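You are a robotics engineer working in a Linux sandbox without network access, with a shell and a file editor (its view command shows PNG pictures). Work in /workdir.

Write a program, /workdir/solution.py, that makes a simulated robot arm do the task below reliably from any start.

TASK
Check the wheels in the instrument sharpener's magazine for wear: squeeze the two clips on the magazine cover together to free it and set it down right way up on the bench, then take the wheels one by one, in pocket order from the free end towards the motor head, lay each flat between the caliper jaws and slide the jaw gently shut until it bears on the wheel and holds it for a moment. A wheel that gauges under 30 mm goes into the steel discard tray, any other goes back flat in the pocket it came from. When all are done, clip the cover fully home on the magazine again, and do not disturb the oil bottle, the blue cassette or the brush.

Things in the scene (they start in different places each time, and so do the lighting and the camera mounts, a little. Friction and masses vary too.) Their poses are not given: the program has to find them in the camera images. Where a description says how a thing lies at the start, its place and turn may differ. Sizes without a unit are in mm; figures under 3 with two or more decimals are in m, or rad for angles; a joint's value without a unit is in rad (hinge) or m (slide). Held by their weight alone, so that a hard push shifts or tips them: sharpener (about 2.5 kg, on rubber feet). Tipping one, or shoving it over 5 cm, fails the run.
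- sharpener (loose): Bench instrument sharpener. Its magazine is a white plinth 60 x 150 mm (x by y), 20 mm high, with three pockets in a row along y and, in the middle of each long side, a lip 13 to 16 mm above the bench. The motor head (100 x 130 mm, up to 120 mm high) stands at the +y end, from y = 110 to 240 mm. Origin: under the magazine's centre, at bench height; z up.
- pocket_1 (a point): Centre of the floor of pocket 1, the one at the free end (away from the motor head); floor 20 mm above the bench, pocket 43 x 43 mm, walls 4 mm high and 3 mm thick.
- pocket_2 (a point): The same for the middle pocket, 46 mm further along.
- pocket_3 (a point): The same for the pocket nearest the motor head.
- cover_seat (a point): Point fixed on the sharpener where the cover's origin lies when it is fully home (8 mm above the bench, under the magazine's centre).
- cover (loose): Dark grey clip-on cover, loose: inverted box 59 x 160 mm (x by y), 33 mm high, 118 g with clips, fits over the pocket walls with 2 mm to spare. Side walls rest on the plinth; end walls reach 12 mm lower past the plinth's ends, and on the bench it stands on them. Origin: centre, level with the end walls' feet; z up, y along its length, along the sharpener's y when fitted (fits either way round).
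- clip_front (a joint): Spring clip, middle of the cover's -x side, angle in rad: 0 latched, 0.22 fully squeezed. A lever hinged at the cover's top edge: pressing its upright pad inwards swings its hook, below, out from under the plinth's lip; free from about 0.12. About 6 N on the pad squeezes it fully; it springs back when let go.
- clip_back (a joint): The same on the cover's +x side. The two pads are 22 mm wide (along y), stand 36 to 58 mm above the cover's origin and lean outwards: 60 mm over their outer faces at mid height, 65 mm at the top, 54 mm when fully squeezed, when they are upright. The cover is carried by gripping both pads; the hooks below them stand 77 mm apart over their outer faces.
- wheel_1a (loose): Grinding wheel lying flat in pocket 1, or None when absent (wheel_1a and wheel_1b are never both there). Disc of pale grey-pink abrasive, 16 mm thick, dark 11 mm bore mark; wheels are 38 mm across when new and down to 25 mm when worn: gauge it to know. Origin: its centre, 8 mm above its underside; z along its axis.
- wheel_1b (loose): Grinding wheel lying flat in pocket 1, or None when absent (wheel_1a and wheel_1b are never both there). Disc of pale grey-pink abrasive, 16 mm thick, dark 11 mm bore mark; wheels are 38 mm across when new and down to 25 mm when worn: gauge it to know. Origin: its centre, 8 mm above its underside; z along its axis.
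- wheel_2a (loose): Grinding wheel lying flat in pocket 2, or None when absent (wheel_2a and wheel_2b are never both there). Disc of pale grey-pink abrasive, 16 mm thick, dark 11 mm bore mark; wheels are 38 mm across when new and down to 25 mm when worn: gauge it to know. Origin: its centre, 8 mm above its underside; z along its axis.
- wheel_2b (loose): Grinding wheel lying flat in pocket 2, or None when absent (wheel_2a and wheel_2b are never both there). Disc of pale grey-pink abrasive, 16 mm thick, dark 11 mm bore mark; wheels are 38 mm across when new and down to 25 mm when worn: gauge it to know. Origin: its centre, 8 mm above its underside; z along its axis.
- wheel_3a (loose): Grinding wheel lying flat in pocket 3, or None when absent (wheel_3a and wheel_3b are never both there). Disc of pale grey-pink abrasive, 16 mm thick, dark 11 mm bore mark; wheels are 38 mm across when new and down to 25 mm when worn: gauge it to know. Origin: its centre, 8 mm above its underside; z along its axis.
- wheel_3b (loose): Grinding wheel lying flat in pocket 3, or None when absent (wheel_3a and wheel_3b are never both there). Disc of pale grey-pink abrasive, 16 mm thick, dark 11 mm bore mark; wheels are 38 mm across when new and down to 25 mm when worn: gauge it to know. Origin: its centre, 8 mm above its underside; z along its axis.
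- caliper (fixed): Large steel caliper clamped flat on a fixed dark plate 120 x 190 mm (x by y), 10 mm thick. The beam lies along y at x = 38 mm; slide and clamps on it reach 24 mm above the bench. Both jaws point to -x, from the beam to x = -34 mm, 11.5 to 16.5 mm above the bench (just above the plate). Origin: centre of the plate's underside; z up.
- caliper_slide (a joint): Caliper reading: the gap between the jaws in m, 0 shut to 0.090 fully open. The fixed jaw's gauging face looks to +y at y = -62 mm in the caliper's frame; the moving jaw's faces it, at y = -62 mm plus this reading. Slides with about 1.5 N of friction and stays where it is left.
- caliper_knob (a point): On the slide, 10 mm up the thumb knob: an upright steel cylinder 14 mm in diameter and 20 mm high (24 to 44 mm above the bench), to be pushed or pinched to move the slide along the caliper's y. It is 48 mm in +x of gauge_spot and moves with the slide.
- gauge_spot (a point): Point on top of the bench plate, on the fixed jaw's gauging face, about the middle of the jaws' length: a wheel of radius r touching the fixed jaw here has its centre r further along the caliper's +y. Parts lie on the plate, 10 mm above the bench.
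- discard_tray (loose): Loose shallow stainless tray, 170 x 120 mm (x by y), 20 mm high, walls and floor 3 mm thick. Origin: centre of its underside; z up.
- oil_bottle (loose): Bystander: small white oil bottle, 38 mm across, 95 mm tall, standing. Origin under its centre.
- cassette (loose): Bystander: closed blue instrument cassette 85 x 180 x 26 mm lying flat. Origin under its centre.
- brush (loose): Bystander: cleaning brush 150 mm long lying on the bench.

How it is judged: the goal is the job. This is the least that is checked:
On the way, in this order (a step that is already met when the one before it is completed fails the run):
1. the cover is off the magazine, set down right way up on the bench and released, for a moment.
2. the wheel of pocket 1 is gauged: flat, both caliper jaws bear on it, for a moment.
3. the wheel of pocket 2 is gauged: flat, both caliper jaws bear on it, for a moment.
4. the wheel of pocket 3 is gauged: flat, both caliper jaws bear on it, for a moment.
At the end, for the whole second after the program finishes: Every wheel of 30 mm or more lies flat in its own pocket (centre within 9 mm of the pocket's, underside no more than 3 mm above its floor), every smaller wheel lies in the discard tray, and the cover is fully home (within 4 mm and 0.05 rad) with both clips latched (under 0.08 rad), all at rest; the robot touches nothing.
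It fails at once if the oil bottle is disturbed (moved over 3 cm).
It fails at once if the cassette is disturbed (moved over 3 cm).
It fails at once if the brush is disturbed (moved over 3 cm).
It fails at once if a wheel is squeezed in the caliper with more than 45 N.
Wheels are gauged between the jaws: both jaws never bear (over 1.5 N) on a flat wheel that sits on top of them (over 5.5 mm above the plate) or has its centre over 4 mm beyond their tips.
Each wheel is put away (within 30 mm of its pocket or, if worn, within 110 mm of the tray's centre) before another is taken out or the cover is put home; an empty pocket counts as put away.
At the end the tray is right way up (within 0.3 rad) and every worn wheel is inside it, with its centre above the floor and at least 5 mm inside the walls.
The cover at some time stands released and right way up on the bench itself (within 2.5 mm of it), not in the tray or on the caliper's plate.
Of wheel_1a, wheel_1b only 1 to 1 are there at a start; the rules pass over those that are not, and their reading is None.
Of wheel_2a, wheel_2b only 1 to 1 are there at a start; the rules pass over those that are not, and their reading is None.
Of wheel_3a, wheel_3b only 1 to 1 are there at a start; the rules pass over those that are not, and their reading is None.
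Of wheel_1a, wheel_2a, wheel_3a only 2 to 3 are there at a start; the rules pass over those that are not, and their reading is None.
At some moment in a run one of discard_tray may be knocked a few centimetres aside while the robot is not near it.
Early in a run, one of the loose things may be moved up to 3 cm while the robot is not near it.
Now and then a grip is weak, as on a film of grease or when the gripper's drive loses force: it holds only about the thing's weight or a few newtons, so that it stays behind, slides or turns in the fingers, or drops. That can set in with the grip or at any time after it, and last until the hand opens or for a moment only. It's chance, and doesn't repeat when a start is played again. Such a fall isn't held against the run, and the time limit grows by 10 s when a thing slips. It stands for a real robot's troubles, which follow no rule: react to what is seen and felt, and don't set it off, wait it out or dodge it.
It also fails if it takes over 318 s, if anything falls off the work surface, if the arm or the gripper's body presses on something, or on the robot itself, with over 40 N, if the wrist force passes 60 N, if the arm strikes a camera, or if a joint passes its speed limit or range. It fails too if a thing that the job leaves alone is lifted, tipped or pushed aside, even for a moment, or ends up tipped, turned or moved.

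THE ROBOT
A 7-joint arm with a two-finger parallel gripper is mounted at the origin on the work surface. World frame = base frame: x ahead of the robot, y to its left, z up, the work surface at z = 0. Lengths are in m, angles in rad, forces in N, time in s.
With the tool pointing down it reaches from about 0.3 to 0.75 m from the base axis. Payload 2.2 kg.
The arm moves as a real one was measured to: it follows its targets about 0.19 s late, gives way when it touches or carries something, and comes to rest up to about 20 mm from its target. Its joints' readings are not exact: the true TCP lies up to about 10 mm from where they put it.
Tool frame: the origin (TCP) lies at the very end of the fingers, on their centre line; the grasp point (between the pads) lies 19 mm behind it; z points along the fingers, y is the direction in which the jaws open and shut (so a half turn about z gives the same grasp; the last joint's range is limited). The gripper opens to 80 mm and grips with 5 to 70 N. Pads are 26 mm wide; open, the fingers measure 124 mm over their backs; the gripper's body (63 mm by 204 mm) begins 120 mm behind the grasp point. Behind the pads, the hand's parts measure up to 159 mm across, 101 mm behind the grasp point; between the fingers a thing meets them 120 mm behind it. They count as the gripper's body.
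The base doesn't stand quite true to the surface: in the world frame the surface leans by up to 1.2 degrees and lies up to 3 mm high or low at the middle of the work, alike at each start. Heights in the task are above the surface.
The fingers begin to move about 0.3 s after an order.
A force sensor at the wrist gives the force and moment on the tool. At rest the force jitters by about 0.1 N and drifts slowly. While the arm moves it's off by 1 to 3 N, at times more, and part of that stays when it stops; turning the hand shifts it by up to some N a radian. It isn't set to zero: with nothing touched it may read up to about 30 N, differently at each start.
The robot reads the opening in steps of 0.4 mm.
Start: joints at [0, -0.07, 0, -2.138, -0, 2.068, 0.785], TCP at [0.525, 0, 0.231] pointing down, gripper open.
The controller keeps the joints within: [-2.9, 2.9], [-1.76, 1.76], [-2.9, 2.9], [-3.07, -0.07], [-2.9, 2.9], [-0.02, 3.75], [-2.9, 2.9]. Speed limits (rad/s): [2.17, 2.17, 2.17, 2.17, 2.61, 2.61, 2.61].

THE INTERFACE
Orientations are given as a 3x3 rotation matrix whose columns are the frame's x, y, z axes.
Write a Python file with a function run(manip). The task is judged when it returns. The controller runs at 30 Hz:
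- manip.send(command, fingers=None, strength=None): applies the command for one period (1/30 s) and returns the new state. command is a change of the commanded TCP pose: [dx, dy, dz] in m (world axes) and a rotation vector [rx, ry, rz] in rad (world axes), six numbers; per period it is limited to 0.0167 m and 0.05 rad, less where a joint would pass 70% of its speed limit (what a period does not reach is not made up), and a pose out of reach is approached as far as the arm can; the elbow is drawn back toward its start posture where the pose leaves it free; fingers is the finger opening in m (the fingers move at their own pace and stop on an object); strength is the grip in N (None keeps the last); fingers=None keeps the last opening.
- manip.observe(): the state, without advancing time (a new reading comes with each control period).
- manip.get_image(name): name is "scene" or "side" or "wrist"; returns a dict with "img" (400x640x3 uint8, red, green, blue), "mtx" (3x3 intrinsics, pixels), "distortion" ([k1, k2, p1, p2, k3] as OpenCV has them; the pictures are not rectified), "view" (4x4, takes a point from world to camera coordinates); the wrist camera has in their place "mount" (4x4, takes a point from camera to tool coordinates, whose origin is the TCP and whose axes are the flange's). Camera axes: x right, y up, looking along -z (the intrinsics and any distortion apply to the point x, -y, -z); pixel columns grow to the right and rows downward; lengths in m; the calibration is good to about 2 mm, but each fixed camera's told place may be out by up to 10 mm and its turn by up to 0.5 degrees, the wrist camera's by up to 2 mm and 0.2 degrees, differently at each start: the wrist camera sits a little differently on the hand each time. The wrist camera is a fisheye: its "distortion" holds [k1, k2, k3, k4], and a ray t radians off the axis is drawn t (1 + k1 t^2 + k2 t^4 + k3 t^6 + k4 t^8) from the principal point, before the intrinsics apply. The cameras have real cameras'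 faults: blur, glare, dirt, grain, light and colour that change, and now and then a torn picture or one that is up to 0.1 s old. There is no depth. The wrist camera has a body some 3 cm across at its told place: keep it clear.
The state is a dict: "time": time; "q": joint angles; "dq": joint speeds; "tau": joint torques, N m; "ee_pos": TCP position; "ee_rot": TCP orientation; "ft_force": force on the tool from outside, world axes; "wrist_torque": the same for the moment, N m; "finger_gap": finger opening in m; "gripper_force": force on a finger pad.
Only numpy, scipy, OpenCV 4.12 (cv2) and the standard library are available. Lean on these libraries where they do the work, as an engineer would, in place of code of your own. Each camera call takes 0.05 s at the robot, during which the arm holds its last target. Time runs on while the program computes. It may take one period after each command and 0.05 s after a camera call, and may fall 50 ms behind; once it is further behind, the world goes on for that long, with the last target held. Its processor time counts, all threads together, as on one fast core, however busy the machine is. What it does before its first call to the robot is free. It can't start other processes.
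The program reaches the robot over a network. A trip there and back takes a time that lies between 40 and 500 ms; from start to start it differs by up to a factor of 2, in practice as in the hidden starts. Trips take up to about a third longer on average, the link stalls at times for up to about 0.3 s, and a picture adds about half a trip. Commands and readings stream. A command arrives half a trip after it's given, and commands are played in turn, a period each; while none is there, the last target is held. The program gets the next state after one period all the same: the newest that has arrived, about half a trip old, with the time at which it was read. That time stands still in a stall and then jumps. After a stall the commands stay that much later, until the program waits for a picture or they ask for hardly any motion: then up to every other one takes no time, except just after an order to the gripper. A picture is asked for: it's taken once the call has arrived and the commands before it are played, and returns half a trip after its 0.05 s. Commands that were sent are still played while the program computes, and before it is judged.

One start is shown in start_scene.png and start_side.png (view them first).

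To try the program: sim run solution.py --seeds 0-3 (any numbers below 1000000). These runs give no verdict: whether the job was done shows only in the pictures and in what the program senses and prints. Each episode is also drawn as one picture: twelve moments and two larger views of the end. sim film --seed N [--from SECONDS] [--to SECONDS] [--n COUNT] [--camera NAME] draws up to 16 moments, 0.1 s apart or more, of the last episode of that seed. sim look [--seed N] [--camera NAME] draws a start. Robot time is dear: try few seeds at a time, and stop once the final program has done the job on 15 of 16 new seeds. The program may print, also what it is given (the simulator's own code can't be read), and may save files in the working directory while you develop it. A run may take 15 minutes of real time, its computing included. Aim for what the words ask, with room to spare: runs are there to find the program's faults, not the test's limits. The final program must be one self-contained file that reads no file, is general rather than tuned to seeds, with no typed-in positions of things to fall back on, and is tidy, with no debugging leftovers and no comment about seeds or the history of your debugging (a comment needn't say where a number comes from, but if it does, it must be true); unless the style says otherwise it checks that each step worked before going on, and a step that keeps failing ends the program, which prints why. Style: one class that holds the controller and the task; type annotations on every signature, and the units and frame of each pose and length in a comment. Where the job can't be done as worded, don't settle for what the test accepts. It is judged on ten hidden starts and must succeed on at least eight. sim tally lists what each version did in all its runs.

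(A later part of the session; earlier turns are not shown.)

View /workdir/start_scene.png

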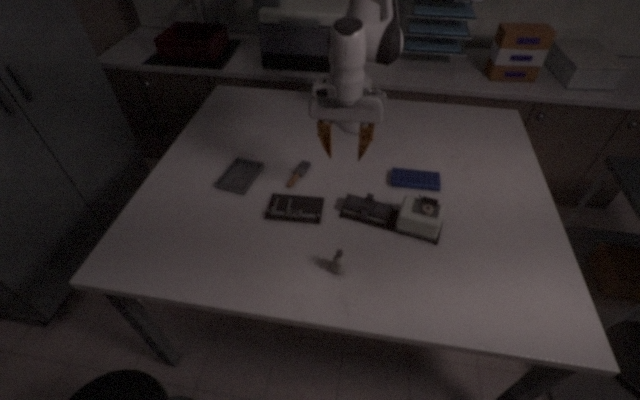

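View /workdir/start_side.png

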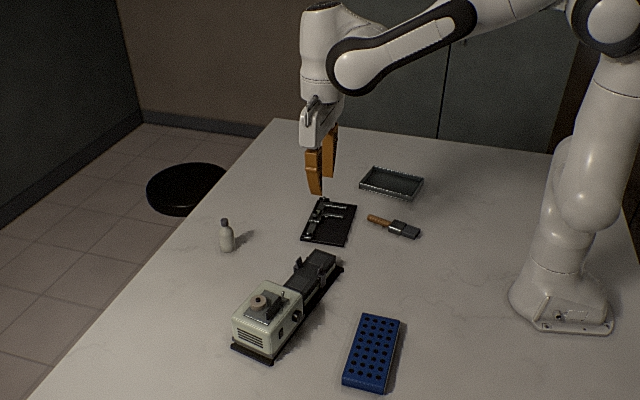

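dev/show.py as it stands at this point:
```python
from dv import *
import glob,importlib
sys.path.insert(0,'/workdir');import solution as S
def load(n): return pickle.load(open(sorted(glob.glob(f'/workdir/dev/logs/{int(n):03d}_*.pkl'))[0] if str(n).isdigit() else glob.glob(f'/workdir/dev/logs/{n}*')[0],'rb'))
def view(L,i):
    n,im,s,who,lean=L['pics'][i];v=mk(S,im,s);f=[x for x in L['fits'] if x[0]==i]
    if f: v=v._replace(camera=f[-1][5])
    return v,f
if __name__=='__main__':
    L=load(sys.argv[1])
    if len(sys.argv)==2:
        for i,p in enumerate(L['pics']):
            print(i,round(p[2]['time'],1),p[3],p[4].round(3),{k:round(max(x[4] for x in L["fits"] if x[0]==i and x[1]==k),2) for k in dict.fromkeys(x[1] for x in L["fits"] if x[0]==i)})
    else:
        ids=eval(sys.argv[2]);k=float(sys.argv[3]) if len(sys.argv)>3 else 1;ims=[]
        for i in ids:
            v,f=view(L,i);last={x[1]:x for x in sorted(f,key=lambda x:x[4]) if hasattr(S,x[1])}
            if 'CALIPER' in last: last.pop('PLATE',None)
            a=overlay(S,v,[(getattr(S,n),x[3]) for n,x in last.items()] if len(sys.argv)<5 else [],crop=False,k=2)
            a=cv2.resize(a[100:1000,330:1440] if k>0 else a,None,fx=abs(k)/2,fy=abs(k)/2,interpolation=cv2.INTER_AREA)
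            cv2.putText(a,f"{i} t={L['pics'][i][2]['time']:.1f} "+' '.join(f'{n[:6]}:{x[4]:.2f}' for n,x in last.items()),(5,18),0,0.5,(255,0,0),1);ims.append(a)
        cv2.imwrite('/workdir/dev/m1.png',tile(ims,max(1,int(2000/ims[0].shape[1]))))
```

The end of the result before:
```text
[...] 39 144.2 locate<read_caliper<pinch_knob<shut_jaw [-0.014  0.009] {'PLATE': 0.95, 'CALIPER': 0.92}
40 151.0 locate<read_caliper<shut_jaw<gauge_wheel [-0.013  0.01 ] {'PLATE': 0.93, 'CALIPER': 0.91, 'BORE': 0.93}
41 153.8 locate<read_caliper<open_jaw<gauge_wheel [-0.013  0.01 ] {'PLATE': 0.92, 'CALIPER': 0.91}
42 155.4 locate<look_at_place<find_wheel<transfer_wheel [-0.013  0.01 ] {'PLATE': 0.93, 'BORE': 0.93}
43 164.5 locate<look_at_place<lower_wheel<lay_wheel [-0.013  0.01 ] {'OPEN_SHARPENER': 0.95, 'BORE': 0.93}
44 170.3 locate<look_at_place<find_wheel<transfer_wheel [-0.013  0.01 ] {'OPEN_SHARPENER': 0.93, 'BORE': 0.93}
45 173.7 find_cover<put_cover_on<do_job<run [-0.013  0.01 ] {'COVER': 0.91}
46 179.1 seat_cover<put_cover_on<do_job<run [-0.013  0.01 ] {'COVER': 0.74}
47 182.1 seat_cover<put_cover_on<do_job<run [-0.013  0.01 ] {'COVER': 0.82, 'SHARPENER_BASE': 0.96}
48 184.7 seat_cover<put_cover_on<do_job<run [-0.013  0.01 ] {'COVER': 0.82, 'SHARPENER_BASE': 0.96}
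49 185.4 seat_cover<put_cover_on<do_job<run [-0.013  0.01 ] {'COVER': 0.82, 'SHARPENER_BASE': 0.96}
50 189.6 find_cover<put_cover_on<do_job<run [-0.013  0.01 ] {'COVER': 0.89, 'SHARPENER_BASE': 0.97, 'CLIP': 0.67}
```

```bash
cd /workdir/dev; cat tr.py; python3 tr.py 4 164.3 169.5 3; cat > t9.py <<'E'
from show import *
L=load(sys.argv[1])
for i,p in enumerate(L['pics']):
    v,f=view(L,i);last={x[1]:x for x in sorted(f,key=lambda x:x[4]) if x[1] in('PLATE','OPEN_SHARPENER','CLOSED_SHARPENER')}
    for n,x in last.items():
        m=S.refine(v,getattr(S,n),x[3],S.LEANING);B=S.base_axes(m.pose)
        print(i,n,(x[3][:3]*1000).round(1),round(x[3][5],3),'resid lean',(B.T@m.pose[3:5]).round(3),'total',(B.T@m.pose[3:5]+p[4]).round(3))
E
python3 t9.py 4
```

```text
from show import *
L=load(sys.argv[1]);a,b=float(sys.argv[2]),float(sys.argv[3]);k=int(sys.argv[4]) if len(sys.argv)>4 else 3
f0=None
for s,ref,cmd,bias,fg in L['steps'][::k]:
    if a<=s['time']<=b:
        T=np.eye(4);T[:3,:3]=s['ee_rot'];T[:3,3]=s['ee_pos'];p=S.pose_of(T@S.FLIP,ref[5])
        if f0 is None:f0=s['ft_force']
        print('%.2f'%s['time'],(ref[:3]*1e3).round(1),'err',((p-ref)*1e3).round(1),'F',(s['ft_force']-f0).round(1),'gap %.1f/%.0f %.1f'%(s['finger_gap']*1e3,fg*1e3,s['gripper_force']))
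print(bias)
164.32 [627.2  83.5  73.4] err [-1.3  0.1 -1.8  4.5  7.  -2.8] F [0. 0. 0.] gap 34.8/0 20.0
164.61 [627.2  83.6  73.2] err [-0.3 -0.1 -0.9  0.1  3.2 -0.7] F [0.3 0.1 0.2] gap 34.8/0 20.0
164.71 [627.3  83.6  70.8] err [-0.2 -0.   2.  -0.5  2.1 -0.3] F [-0.1  0.2  0.3] gap 34.8/0 20.0
164.81 [627.5  83.7  66.1] err [-0.3 -0.3  6.9 -0.9  1.7 -0.1] F [-0.3  0.3  0.1] gap 34.8/0 20.0
164.91 [627.8  83.8  59.1] err [-0.6 -0.9 13.5 -1.4  1.6 -0.4] F [-0.   0.1  0.5] gap 34.8/0 20.0
165.01 [628.2  84.   50.8] err [-0.8 -1.4 19.5 -1.7  0.5 -1.3] F [0.2 0.1 0.3] gap 34.8/0 20.0
165.11 [628.4  84.1  44.5] err [-1.  -1.2 20.4 -1.  -0.4 -1.1] F [0.5 0.2 0.9] gap 34.8/0 20.0
165.21 [628.6  84.2  40.6] err [-1.2 -0.8 16.2 -0.5 -0.  -0.3] F [-0.2 -0.5  0.4] gap 34.8/0 20.0
165.31 [628.6  84.2  39.1] err [-1.4 -0.6  9.3 -0.4  1.5  0. ] F [0.4 0.3 0.3] gap 34.8/0 20.0
165.41 [628.6  84.2  39.1] err [-1.5 -0.6  2.5 -0.4  3.   0. ] F [ 0.6  0.1 -0.3] gap 34.8/0 20.0
165.51 [628.6  84.2  39.1] err [-1.9 -0.8 -1.4 -0.7  4.7 -0.1] F [0.5 0.2 0. ] gap 34.8/0 20.0
165.61 [628.6  84.2  39.1] err [-2.1 -1.  -1.9 -1.   5.5 -0.3] F [-0.   0.   0.6] gap 34.8/0 20.0
165.71 [628.6  84.2  39.1] err [-2.2 -0.9 -1.9 -1.   5.6 -0.3] F [0.1 0.3 0.2] gap 34.8/0 20.0
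165.81 [628.6  84.2  39.1] err [-2.2 -0.7 -2.  -1.   5.8 -0.3] F [-0.1  0.4  0. ] gap 34.8/0 20.0
165.91 [628.6  84.2  39.1] err [-2.1 -0.6 -1.9 -0.9  5.4 -0.2] F [0.3 0.2 0.2] gap 34.8/0 20.0
166.01 [628.6  84.2  39.1] err [-1.4 -0.5 -1.7 -0.6  3.3 -0.2] F [0.1 0.7 0.4] gap 34.8/0 20.0
166.11 [628.6  84.2  39.1] err [-1.  -0.5 -1.4 -0.5  1.9 -0.2] F [-0.1  0.7 -0. ] gap 34.8/0 20.0
166.21 [628.6  84.2  39.1] err [-0.9 -0.6 -1.2 -0.5  1.6 -0.3] F [-0.1  0.6  0.1] gap 34.8/0 20.0
166.31 [628.6  84.2  39.1] err [-0.9 -0.6 -1.2 -0.6  1.6 -0.4] F [-0.1  0.6  0.3] gap 34.8/0 20.0
166.41 [628.6  84.2  39.1] err [-0.9 -0.6 -1.2 -0.6  1.7 -0.4] F [-0.2  0.5  0.3] gap 34.8/0 20.0
166.51 [628.6  84.2  39.1] err [-1.  -0.6 -1.3 -0.6  1.8 -0.4] F [-0.1  0.1  0.4] gap 34.8/0 20.0
166.61 [628.6  84.2  39.1] err [-1.  -0.5 -1.3 -0.6  1.9 -0.4] F [-0.   0.6  0.1] gap 34.8/0 20.0
166.71 [628.6  84.2  39.1] err [-0.9 -0.5 -1.2 -0.6  1.7 -0.5] F [-0.1  0.6  0.2] gap 34.8/0 20.0
166.81 [628.6  84.2  39.1] err [-0.5 -0.5 -1.  -0.6  1.1 -0.5] F [-0.3  0.5  0.1] gap 34.8/0 20.0
166.91 [628.6  84.2  39.1] err [-0.2 -0.5 -0.7 -0.5  0.5 -0.6] F [-0.1  0.5 -0. ] gap 34.8/0 20.0
167.01 [628.6  84.2  37.3] err [-0.1 -0.5  1.2 -0.5  0.3 -0.6] F [ 0.2  0.4 -0. ] gap 34.8/0 20.0
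167.11 [628.6  84.2  35.5] err [-0.1 -0.5  2.9 -0.5  0.4 -0.6] F [0.  0.7 0.1] gap 34.8/0 20.0
167.21 [628.6  84.2  33.7] err [-0.1 -0.5  4.7 -0.4  0.5 -0.7] F [0.  0.2 0.1] gap 34.8/0 20.0
167.31 [628.6  84.2  31.9] err [-0.2 -0.5  6.2 -0.5  0.9 -0.8] F [0.  0.5 0.2] gap 34.8/0 20.0
167.41 [628.6  84.2  30.1] err [-0.4 -0.5  6.6 -0.4  1.5 -0.8] F [0.4 0.3 0.1] gap 34.8/0 20.0
167.51 [628.6  84.2  28.3] err [-0.4 -0.4  6.  -0.3  1.7 -0.8] F [ 0.  -0.1  0.6] gap 34.8/0 20.0
167.61 [628.6  84.2  26.5] err [-0.3 -0.4  5.1 -0.2  1.8 -0.8] F [0.2 0.2 0.1] gap 34.8/0 20.0
167.71 [628.6  84.2  24.7] err [-0.3 -0.4  4.5 -0.2  1.9 -0.8] F [ 0.1  0.2 -0.4] gap 34.8/0 20.0
167.81 [628.6  84.2  24.1] err [-0.3 -0.5  3.5 -0.3  2.  -0.8] F [-1.7  0.3  6.1] gap 34.8/0 20.0
167.91 [628.5  83.8  27.6] err [ 0.2  0.   0.1  0.1 -0.6 -0.1] F [-0.2  0.2  1.9] gap 34.8/0 20.0
168.01 [628.5  83.8  27.6] err [ 0.2 -0.   0.1 -0.2 -0.8 -0.2] F [-0.3  0.4  1.9] gap 34.8/50 20.0
168.11 [628.5  83.8  27.6] err [ 0.3 -0.2  0.  -1.2 -0.9 -0.4] F [0.  0.3 2.2] gap 34.8/50 20.0
168.21 [628.5  83.8  27.6] err [ 0.2 -0.2  0.  -1.8 -0.9 -0.4] F [0.3 0.4 2.7] gap 34.8/50 20.0
168.31 [628.5  83.8  27.6] err [ 0.2 -0.2  0.  -2.  -0.9 -0.7] F [0.2 0.2 2.4] gap 34.8/50 20.0
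168.41 [628.5  83.8  27.6] err [ 0.2 -0.3  0.  -2.2 -0.9 -1. ] F [0.  0.3 0.5] gap 39.1/50 0.0
168.51 [628.5  83.8  27.6] err [ 0.3 -0.7 -0.  -2.8 -1.  -1.5] F [-0.1 -0.1  0.7] gap 47.6/50 0.0
168.61 [628.8  82.9  28.4] err [ 0.  -0.2 -0.8 -0.2 -0.  -0.4] F [ 0.  -0.2  0.9] gap 49.5/52 0.0
168.71 [628.8  82.9  31.4] err [ 0.  -0.4 -3.8 -0.4 -0.  -0.7] F [0.3 0.2 0.7] gap 49.9/52 0.0
168.81 [628.8  82.9  36.6] err [ 0.1 -0.6 -8.9 -1.1 -0.2 -0.8] F [ 0.  -0.1  0.3] gap 49.9/52 0.0
168.91 [628.8  82.9  44.1] err [  0.5  -0.5 -15.5  -0.9  -1.5  -0.9] F [0.2 0.1 0.5] gap 49.9/52 0.0
169.01 [628.8  82.9  52.2] err [  0.7  -0.4 -20.7  -0.7  -2.3  -0.9] F [0.2 0.2 0.5] gap 52.2/52 0.0
169.11 [628.8  82.9  58.1] err [  0.4  -0.5 -21.   -0.9  -1.5  -0.9] F [0.3 0.4 0.4] gap 52.2/52 0.0
169.21 [628.8  82.9  61.9] err [  0.5  -0.6 -16.7  -1.   -1.1  -1. ] F [0.5 0.4 0.4] gap 52.2/52 0.0
169.31 [628.8  82.9  63.4] err [ 1.  -0.6 -9.7 -1.  -2.2 -1.2] F [-0.  -0.4  0.4] gap 52.2/52 0.0
169.41 [628.7  83.   64.8] err [ 1.4 -0.6 -4.7 -1.4 -3.7 -1.5] F [-0.3  0.7  0.8] gap 52.2/52 0.0
[ 0.0647 -0.2226  0.0216  0.0636  0.0529  0.0356 -0.0031]
6 PLATE [448.2 -44.5  -1.9] 0.161 resid lean [-0.     0.001] total [-0.     0.001]
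8 PLATE [448. -45.  -2.] 0.161 resid lean [-0.     0.002] total [-0.017  0.012]
9 PLATE [448.7 -44.5  -2.7] 0.164 resid lean [0.003 0.001] total [-0.014  0.011]
10 PLATE [448.1 -43.9  -3.2] 0.163 resid lean [0.005 0.005] total [-0.009  0.015]
11 CLOSED_SHARPENER [617.8  37.9  -0.2] -0.166 resid lean [-0.007 -0.007] total [-0.022  0.004]
16 OPEN_SHARPENER [617.5  39.5   0.2] -0.164 resid lean [-0.002 -0.011] total [-0.02  -0.004]
17 PLATE [446.1 -42.7  -1.9] 0.164 resid lean [0.001 0.01 ] total [-0.017  0.017]
18 PLATE [445.4 -42.8  -2.3] 0.166 resid lean [0.001 0.   ] total [-0.017  0.007]
19 PLATE [448.6 -44.3  -2.5] 0.164 resid lean [0.004 0.003] total [-0.014  0.01 ]
20 PLATE [447.2 -43.7  -2.9] 0.166 resid lean [ 0.005 -0.001] total [-0.01   0.007]
21 PLATE [447.6 -44.   -3. ] 0.164 resid lean [0.006 0.005] total [-0.01   0.013]
22 PLATE [444.6 -44.5   2. ] 0.159 resid lean [0.003 0.02 ] total [-0.013  0.029]
26 OPEN_SHARPENER [619.1  39.    0.5] -0.165 resid lean [-0.009 -0.012] total [-0.025 -0.004]
27 PLATE [446.3 -42.8  -2.2] 0.161 resid lean [-0.004  0.005] total [-0.019  0.014]
29 PLATE [445.8 -43.   -2.3] 0.166 resid lean [-0.001  0.   ] total [-0.017  0.009]
30 PLATE [448.6 -44.3  -2.6] 0.164 resid lean [0.002 0.003] total [-0.013  0.011]
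31 PLATE [447.5 -43.7  -2.8] 0.166 resid lean [ 0.004 -0.001] total [-0.011  0.008]
32 PLATE [447.6 -44.   -3. ] 0.164 resid lean [0.005 0.004] total [-0.009  0.013]
33 PLATE [445.7 -43.2  -2.3] 0.165 resid lean [-0.002  0.013] total [-0.017  0.022]
34 OPEN_SHARPENER [619.4  38.9   0. ] -0.164 resid lean [-0.011 -0.013] total [-0.025 -0.004]
35 OPEN_SHARPENER [618.3  39.    0.2] -0.165 resid lean [-0.009 -0.011] total [-0.023 -0.001]
36 OPEN_SHARPENER [619.6  38.2   0.4] -0.166 resid lean [-0.009 -0.014] total [-0.023 -0.005]
37 PLATE [446.3 -43.2  -2.1] 0.165 resid lean [-0.002  0.002] total [-0.016  0.011]
38 PLATE [445.9 -43.2  -2.3] 0.166 resid lean [-0.003  0.   ] total [-0.017  0.009]
39 PLATE [448.6 -44.5  -2.5] 0.164 resid lean [0.002 0.001] total [-0.012  0.011]
40 PLATE [447.7 -43.7  -2.8] 0.165 resid lean [ 0.002 -0.   ] total [-0.011  0.009]
41 PLATE [447.5 -44.1  -3. ] 0.164 resid lean [0.004 0.003] total [-0.009  0.012]
42 PLATE [445.8 -43.3  -2.5] 0.166 resid lean [-0.002 -0.003] total [-0.015  0.006]
43 OPEN_SHARPENER [620.4  38.    0.4] -0.167 resid lean [-0.005 -0.016] total [-0.018 -0.006]
44 OPEN_SHARPENER [619.5  38.    0.4] -0.165 resid lean [-0.012 -0.014] total [-0.025 -0.005]
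```

```bash
cd /workdir/dev; cat > t10.py <<'E'
from show import *
for n in sys.argv[1:]:
  L=load(n);r=None
  for i,p in enumerate(L['pics']):
    v,f=view(L,i)
    for x in f:
        if x[1]=='CALIPER': r=x[3][6]
    c=[x for x in f if x[1]=='PLATE']
    if c and 'look_at_place' in p[3]:
        g=max(c,key=lambda x:x[4])[3].copy();g[3:5]=0;g[6]=r;g[2]=prev
        a=S.match(v,S.PLATE,g,0.016);b=S.match(v,S.CALIPER,g,0.016)
        print(n,i,(a.pose[:3]*1e3).round(1),round(a.score,2),(b.pose[:3]*1e3).round(1),round(b.score,2),[(round(x[3][2]*1e3,1),round(x[4],2)) for x in c])
    elif c: prev=max(c,key=lambda x:x[4])[3][2]
E
python3 t10.py 4 2; python3 show.py 4 "(22,33)" 1.7
```

View /workdir/dev/m1.png

```text
4 17 [446.1 -42.7  -1.9] 0.97 [446.1 -42.7  -1.9] 0.97 [(np.float64(-1.9), 0.97), (np.float64(2.2), 0.77), (np.float64(-1.9), 0.97), (np.float64(-1.9), 0.97), (np.float64(-1.9), 0.97)]
4 18 [445.4 -42.8  -2.3] 0.92 [445.4 -42.8  -2.2] 0.91 [(np.float64(-2.3), 0.92), (np.float64(-2.3), 0.92), (np.float64(-2.3), 0.92), (np.float64(-2.3), 0.92), (np.float64(-2.3), 0.92)]
4 22 [445.8 -43.1  -2.4] 0.87 [445.8 -43.1  -2.3] 0.92 [(np.float64(-2.4), 0.87), (np.float64(2.0), 0.9), (np.float64(-2.4), 0.87), (np.float64(-2.4), 0.87), (np.float64(-2.4), 0.87)]
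4 27 [446.3 -42.8  -2.2] 0.98 [446.3 -42.8  -2.2] 0.81 [(np.float64(-2.2), 0.98), (np.float64(2.3), 0.69), (np.float64(-2.2), 0.98), (np.float64(-2.2), 0.98), (np.float64(-2.2), 0.98)]
4 29 [445.8 -43.   -2.3] 0.91 [445.8 -43.   -2.2] 0.91 [(np.float64(-2.3), 0.91), (np.float64(-2.3), 0.91), (np.float64(-2.3), 0.91), (np.float64(-2.3), 0.91), (np.float64(-2.3), 0.91)]
4 33 [445.7 -43.2  -2.3] 0.94 [445.8 -43.1  -2.2] 0.94 [(np.float64(-2.3), 0.94), (np.float64(-2.3), 0.94), (np.float64(-2.3), 0.94), (np.float64(-2.3), 0.94), (np.float64(-2.3), 0.94)]
4 37 [446.3 -43.2  -2.1] 0.98 [446.3 -43.2  -2.1] 0.82 [(np.float64(-2.1), 0.98), (np.float64(-2.1), 0.98), (np.float64(-2.1), 0.98), (np.float64(-2.1), 0.98), (np.float64(-2.1), 0.98)]
4 38 [445.9 -43.2  -2.3] 0.92 [445.9 -43.1  -2.3] 0.93 [(np.float64(-2.3), 0.91), (np.float64(-2.3), 0.91), (np.float64(-2.3), 0.91), (np.float64(-2.3), 0.91), (np.float64(-2.3), 0.91)]
4 42 [445.8 -43.3  -2.5] 0.93 [445.8 -43.2  -2.4] 0.94 [(np.float64(-2.5), 0.93), (np.float64(-2.5), 0.93), (np.float64(-2.5), 0.93), (np.float64(-2.5), 0.93), (np.float64(-2.5), 0.93)]
2 12 [ 517.8 -141.2   -2.2] 0.97 [ 517.8 -141.2   -2.1] 0.96 [(np.float64(-2.2), 0.97)]
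2 13 [ 517.7 -141.2   -2.3] 0.98 [ 517.7 -141.2   -2.3] 0.98 [(np.float64(-2.3), 0.97)]
2 17 [ 517.7 -141.6   -2.4] 0.91 [ 517.7 -141.6   -2.2] 0.92 [(np.float64(-2.4), 0.9)]
2 24 [ 517.8 -140.9   -2.4] 0.98 [ 517.8 -140.9   -2.4] 0.97 [(np.float64(-2.4), 0.98)]
2 25 [ 517.9 -142.2   -2.3] 0.98 [ 517.8 -142.2   -2.3] 0.99 [(np.float64(-2.3), 0.98)]
2 29 [ 517.9 -141.7   -2.3] 0.94 [ 517.8 -141.7   -2.1] 0.97 [(np.float64(-2.4), 0.94)]
2 33 [ 518.2 -141.3   -2.2] 0.98 [ 518.2 -141.3   -2.2] 0.97 [(np.float64(-2.2), 0.98)]
2 34 [ 517.8 -141.6   -2.3] 0.98 [ 517.8 -141.5   -2.2] 0.98 [(np.float64(-2.3), 0.97)]
2 35 [ 517.9 -141.4   -2.1] 0.97 [ 517.8 -141.4   -2. ] 0.97 [(np.float64(-2.1), 0.97)]
2 36 [ 517.6 -141.6   -2.3] 0.97 [ 517.6 -141.5   -2.2] 0.98 [(np.float64(-2.3), 0.97)]
2 43 [ 517.9 -141.7   -2.3] 0.88 [ 517.9 -141.7   -2.2] 0.92 [(np.float64(-2.2), 0.88)]
2 44 [ 517.7 -141.6   -2.1] 0.97 [ 517.7 -141.6   -2.1] 0.97 [(np.float64(-2.1), 0.97)]
2 45 [ 517.9 -141.6   -2.1] 0.97 [ 517.9 -141.6   -2.1] 0.98 [(np.float64(-2.1), 0.97)]
2 52 [ 518.  -141.8   -2.2] 0.9 [ 518.  -141.8   -2.2] 0.94 [(np.float64(-2.1), 0.9)]
2 53 [ 517.6 -141.5   -2.2] 0.96 [ 517.6 -141.5   -2.1] 0.96 [(np.float64(-2.2), 0.96)]
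2 54 [ 517.9 -141.7   -2.1] 0.97 [ 517.8 -141.7   -2. ] 0.98 [(np.float64(-2.1), 0.97)]
2 55 [ 517.5 -141.6   -2.2] 0.97 [ 517.5 -141.6   -2.2] 0.97 [(np.float64(-2.2), 0.97)]
2 56 [ 517.8 -141.6   -2.1] 0.96 [ 517.8 -141.6   -2.2] 0.98 [(np.float64(-2.1), 0.96)]
```

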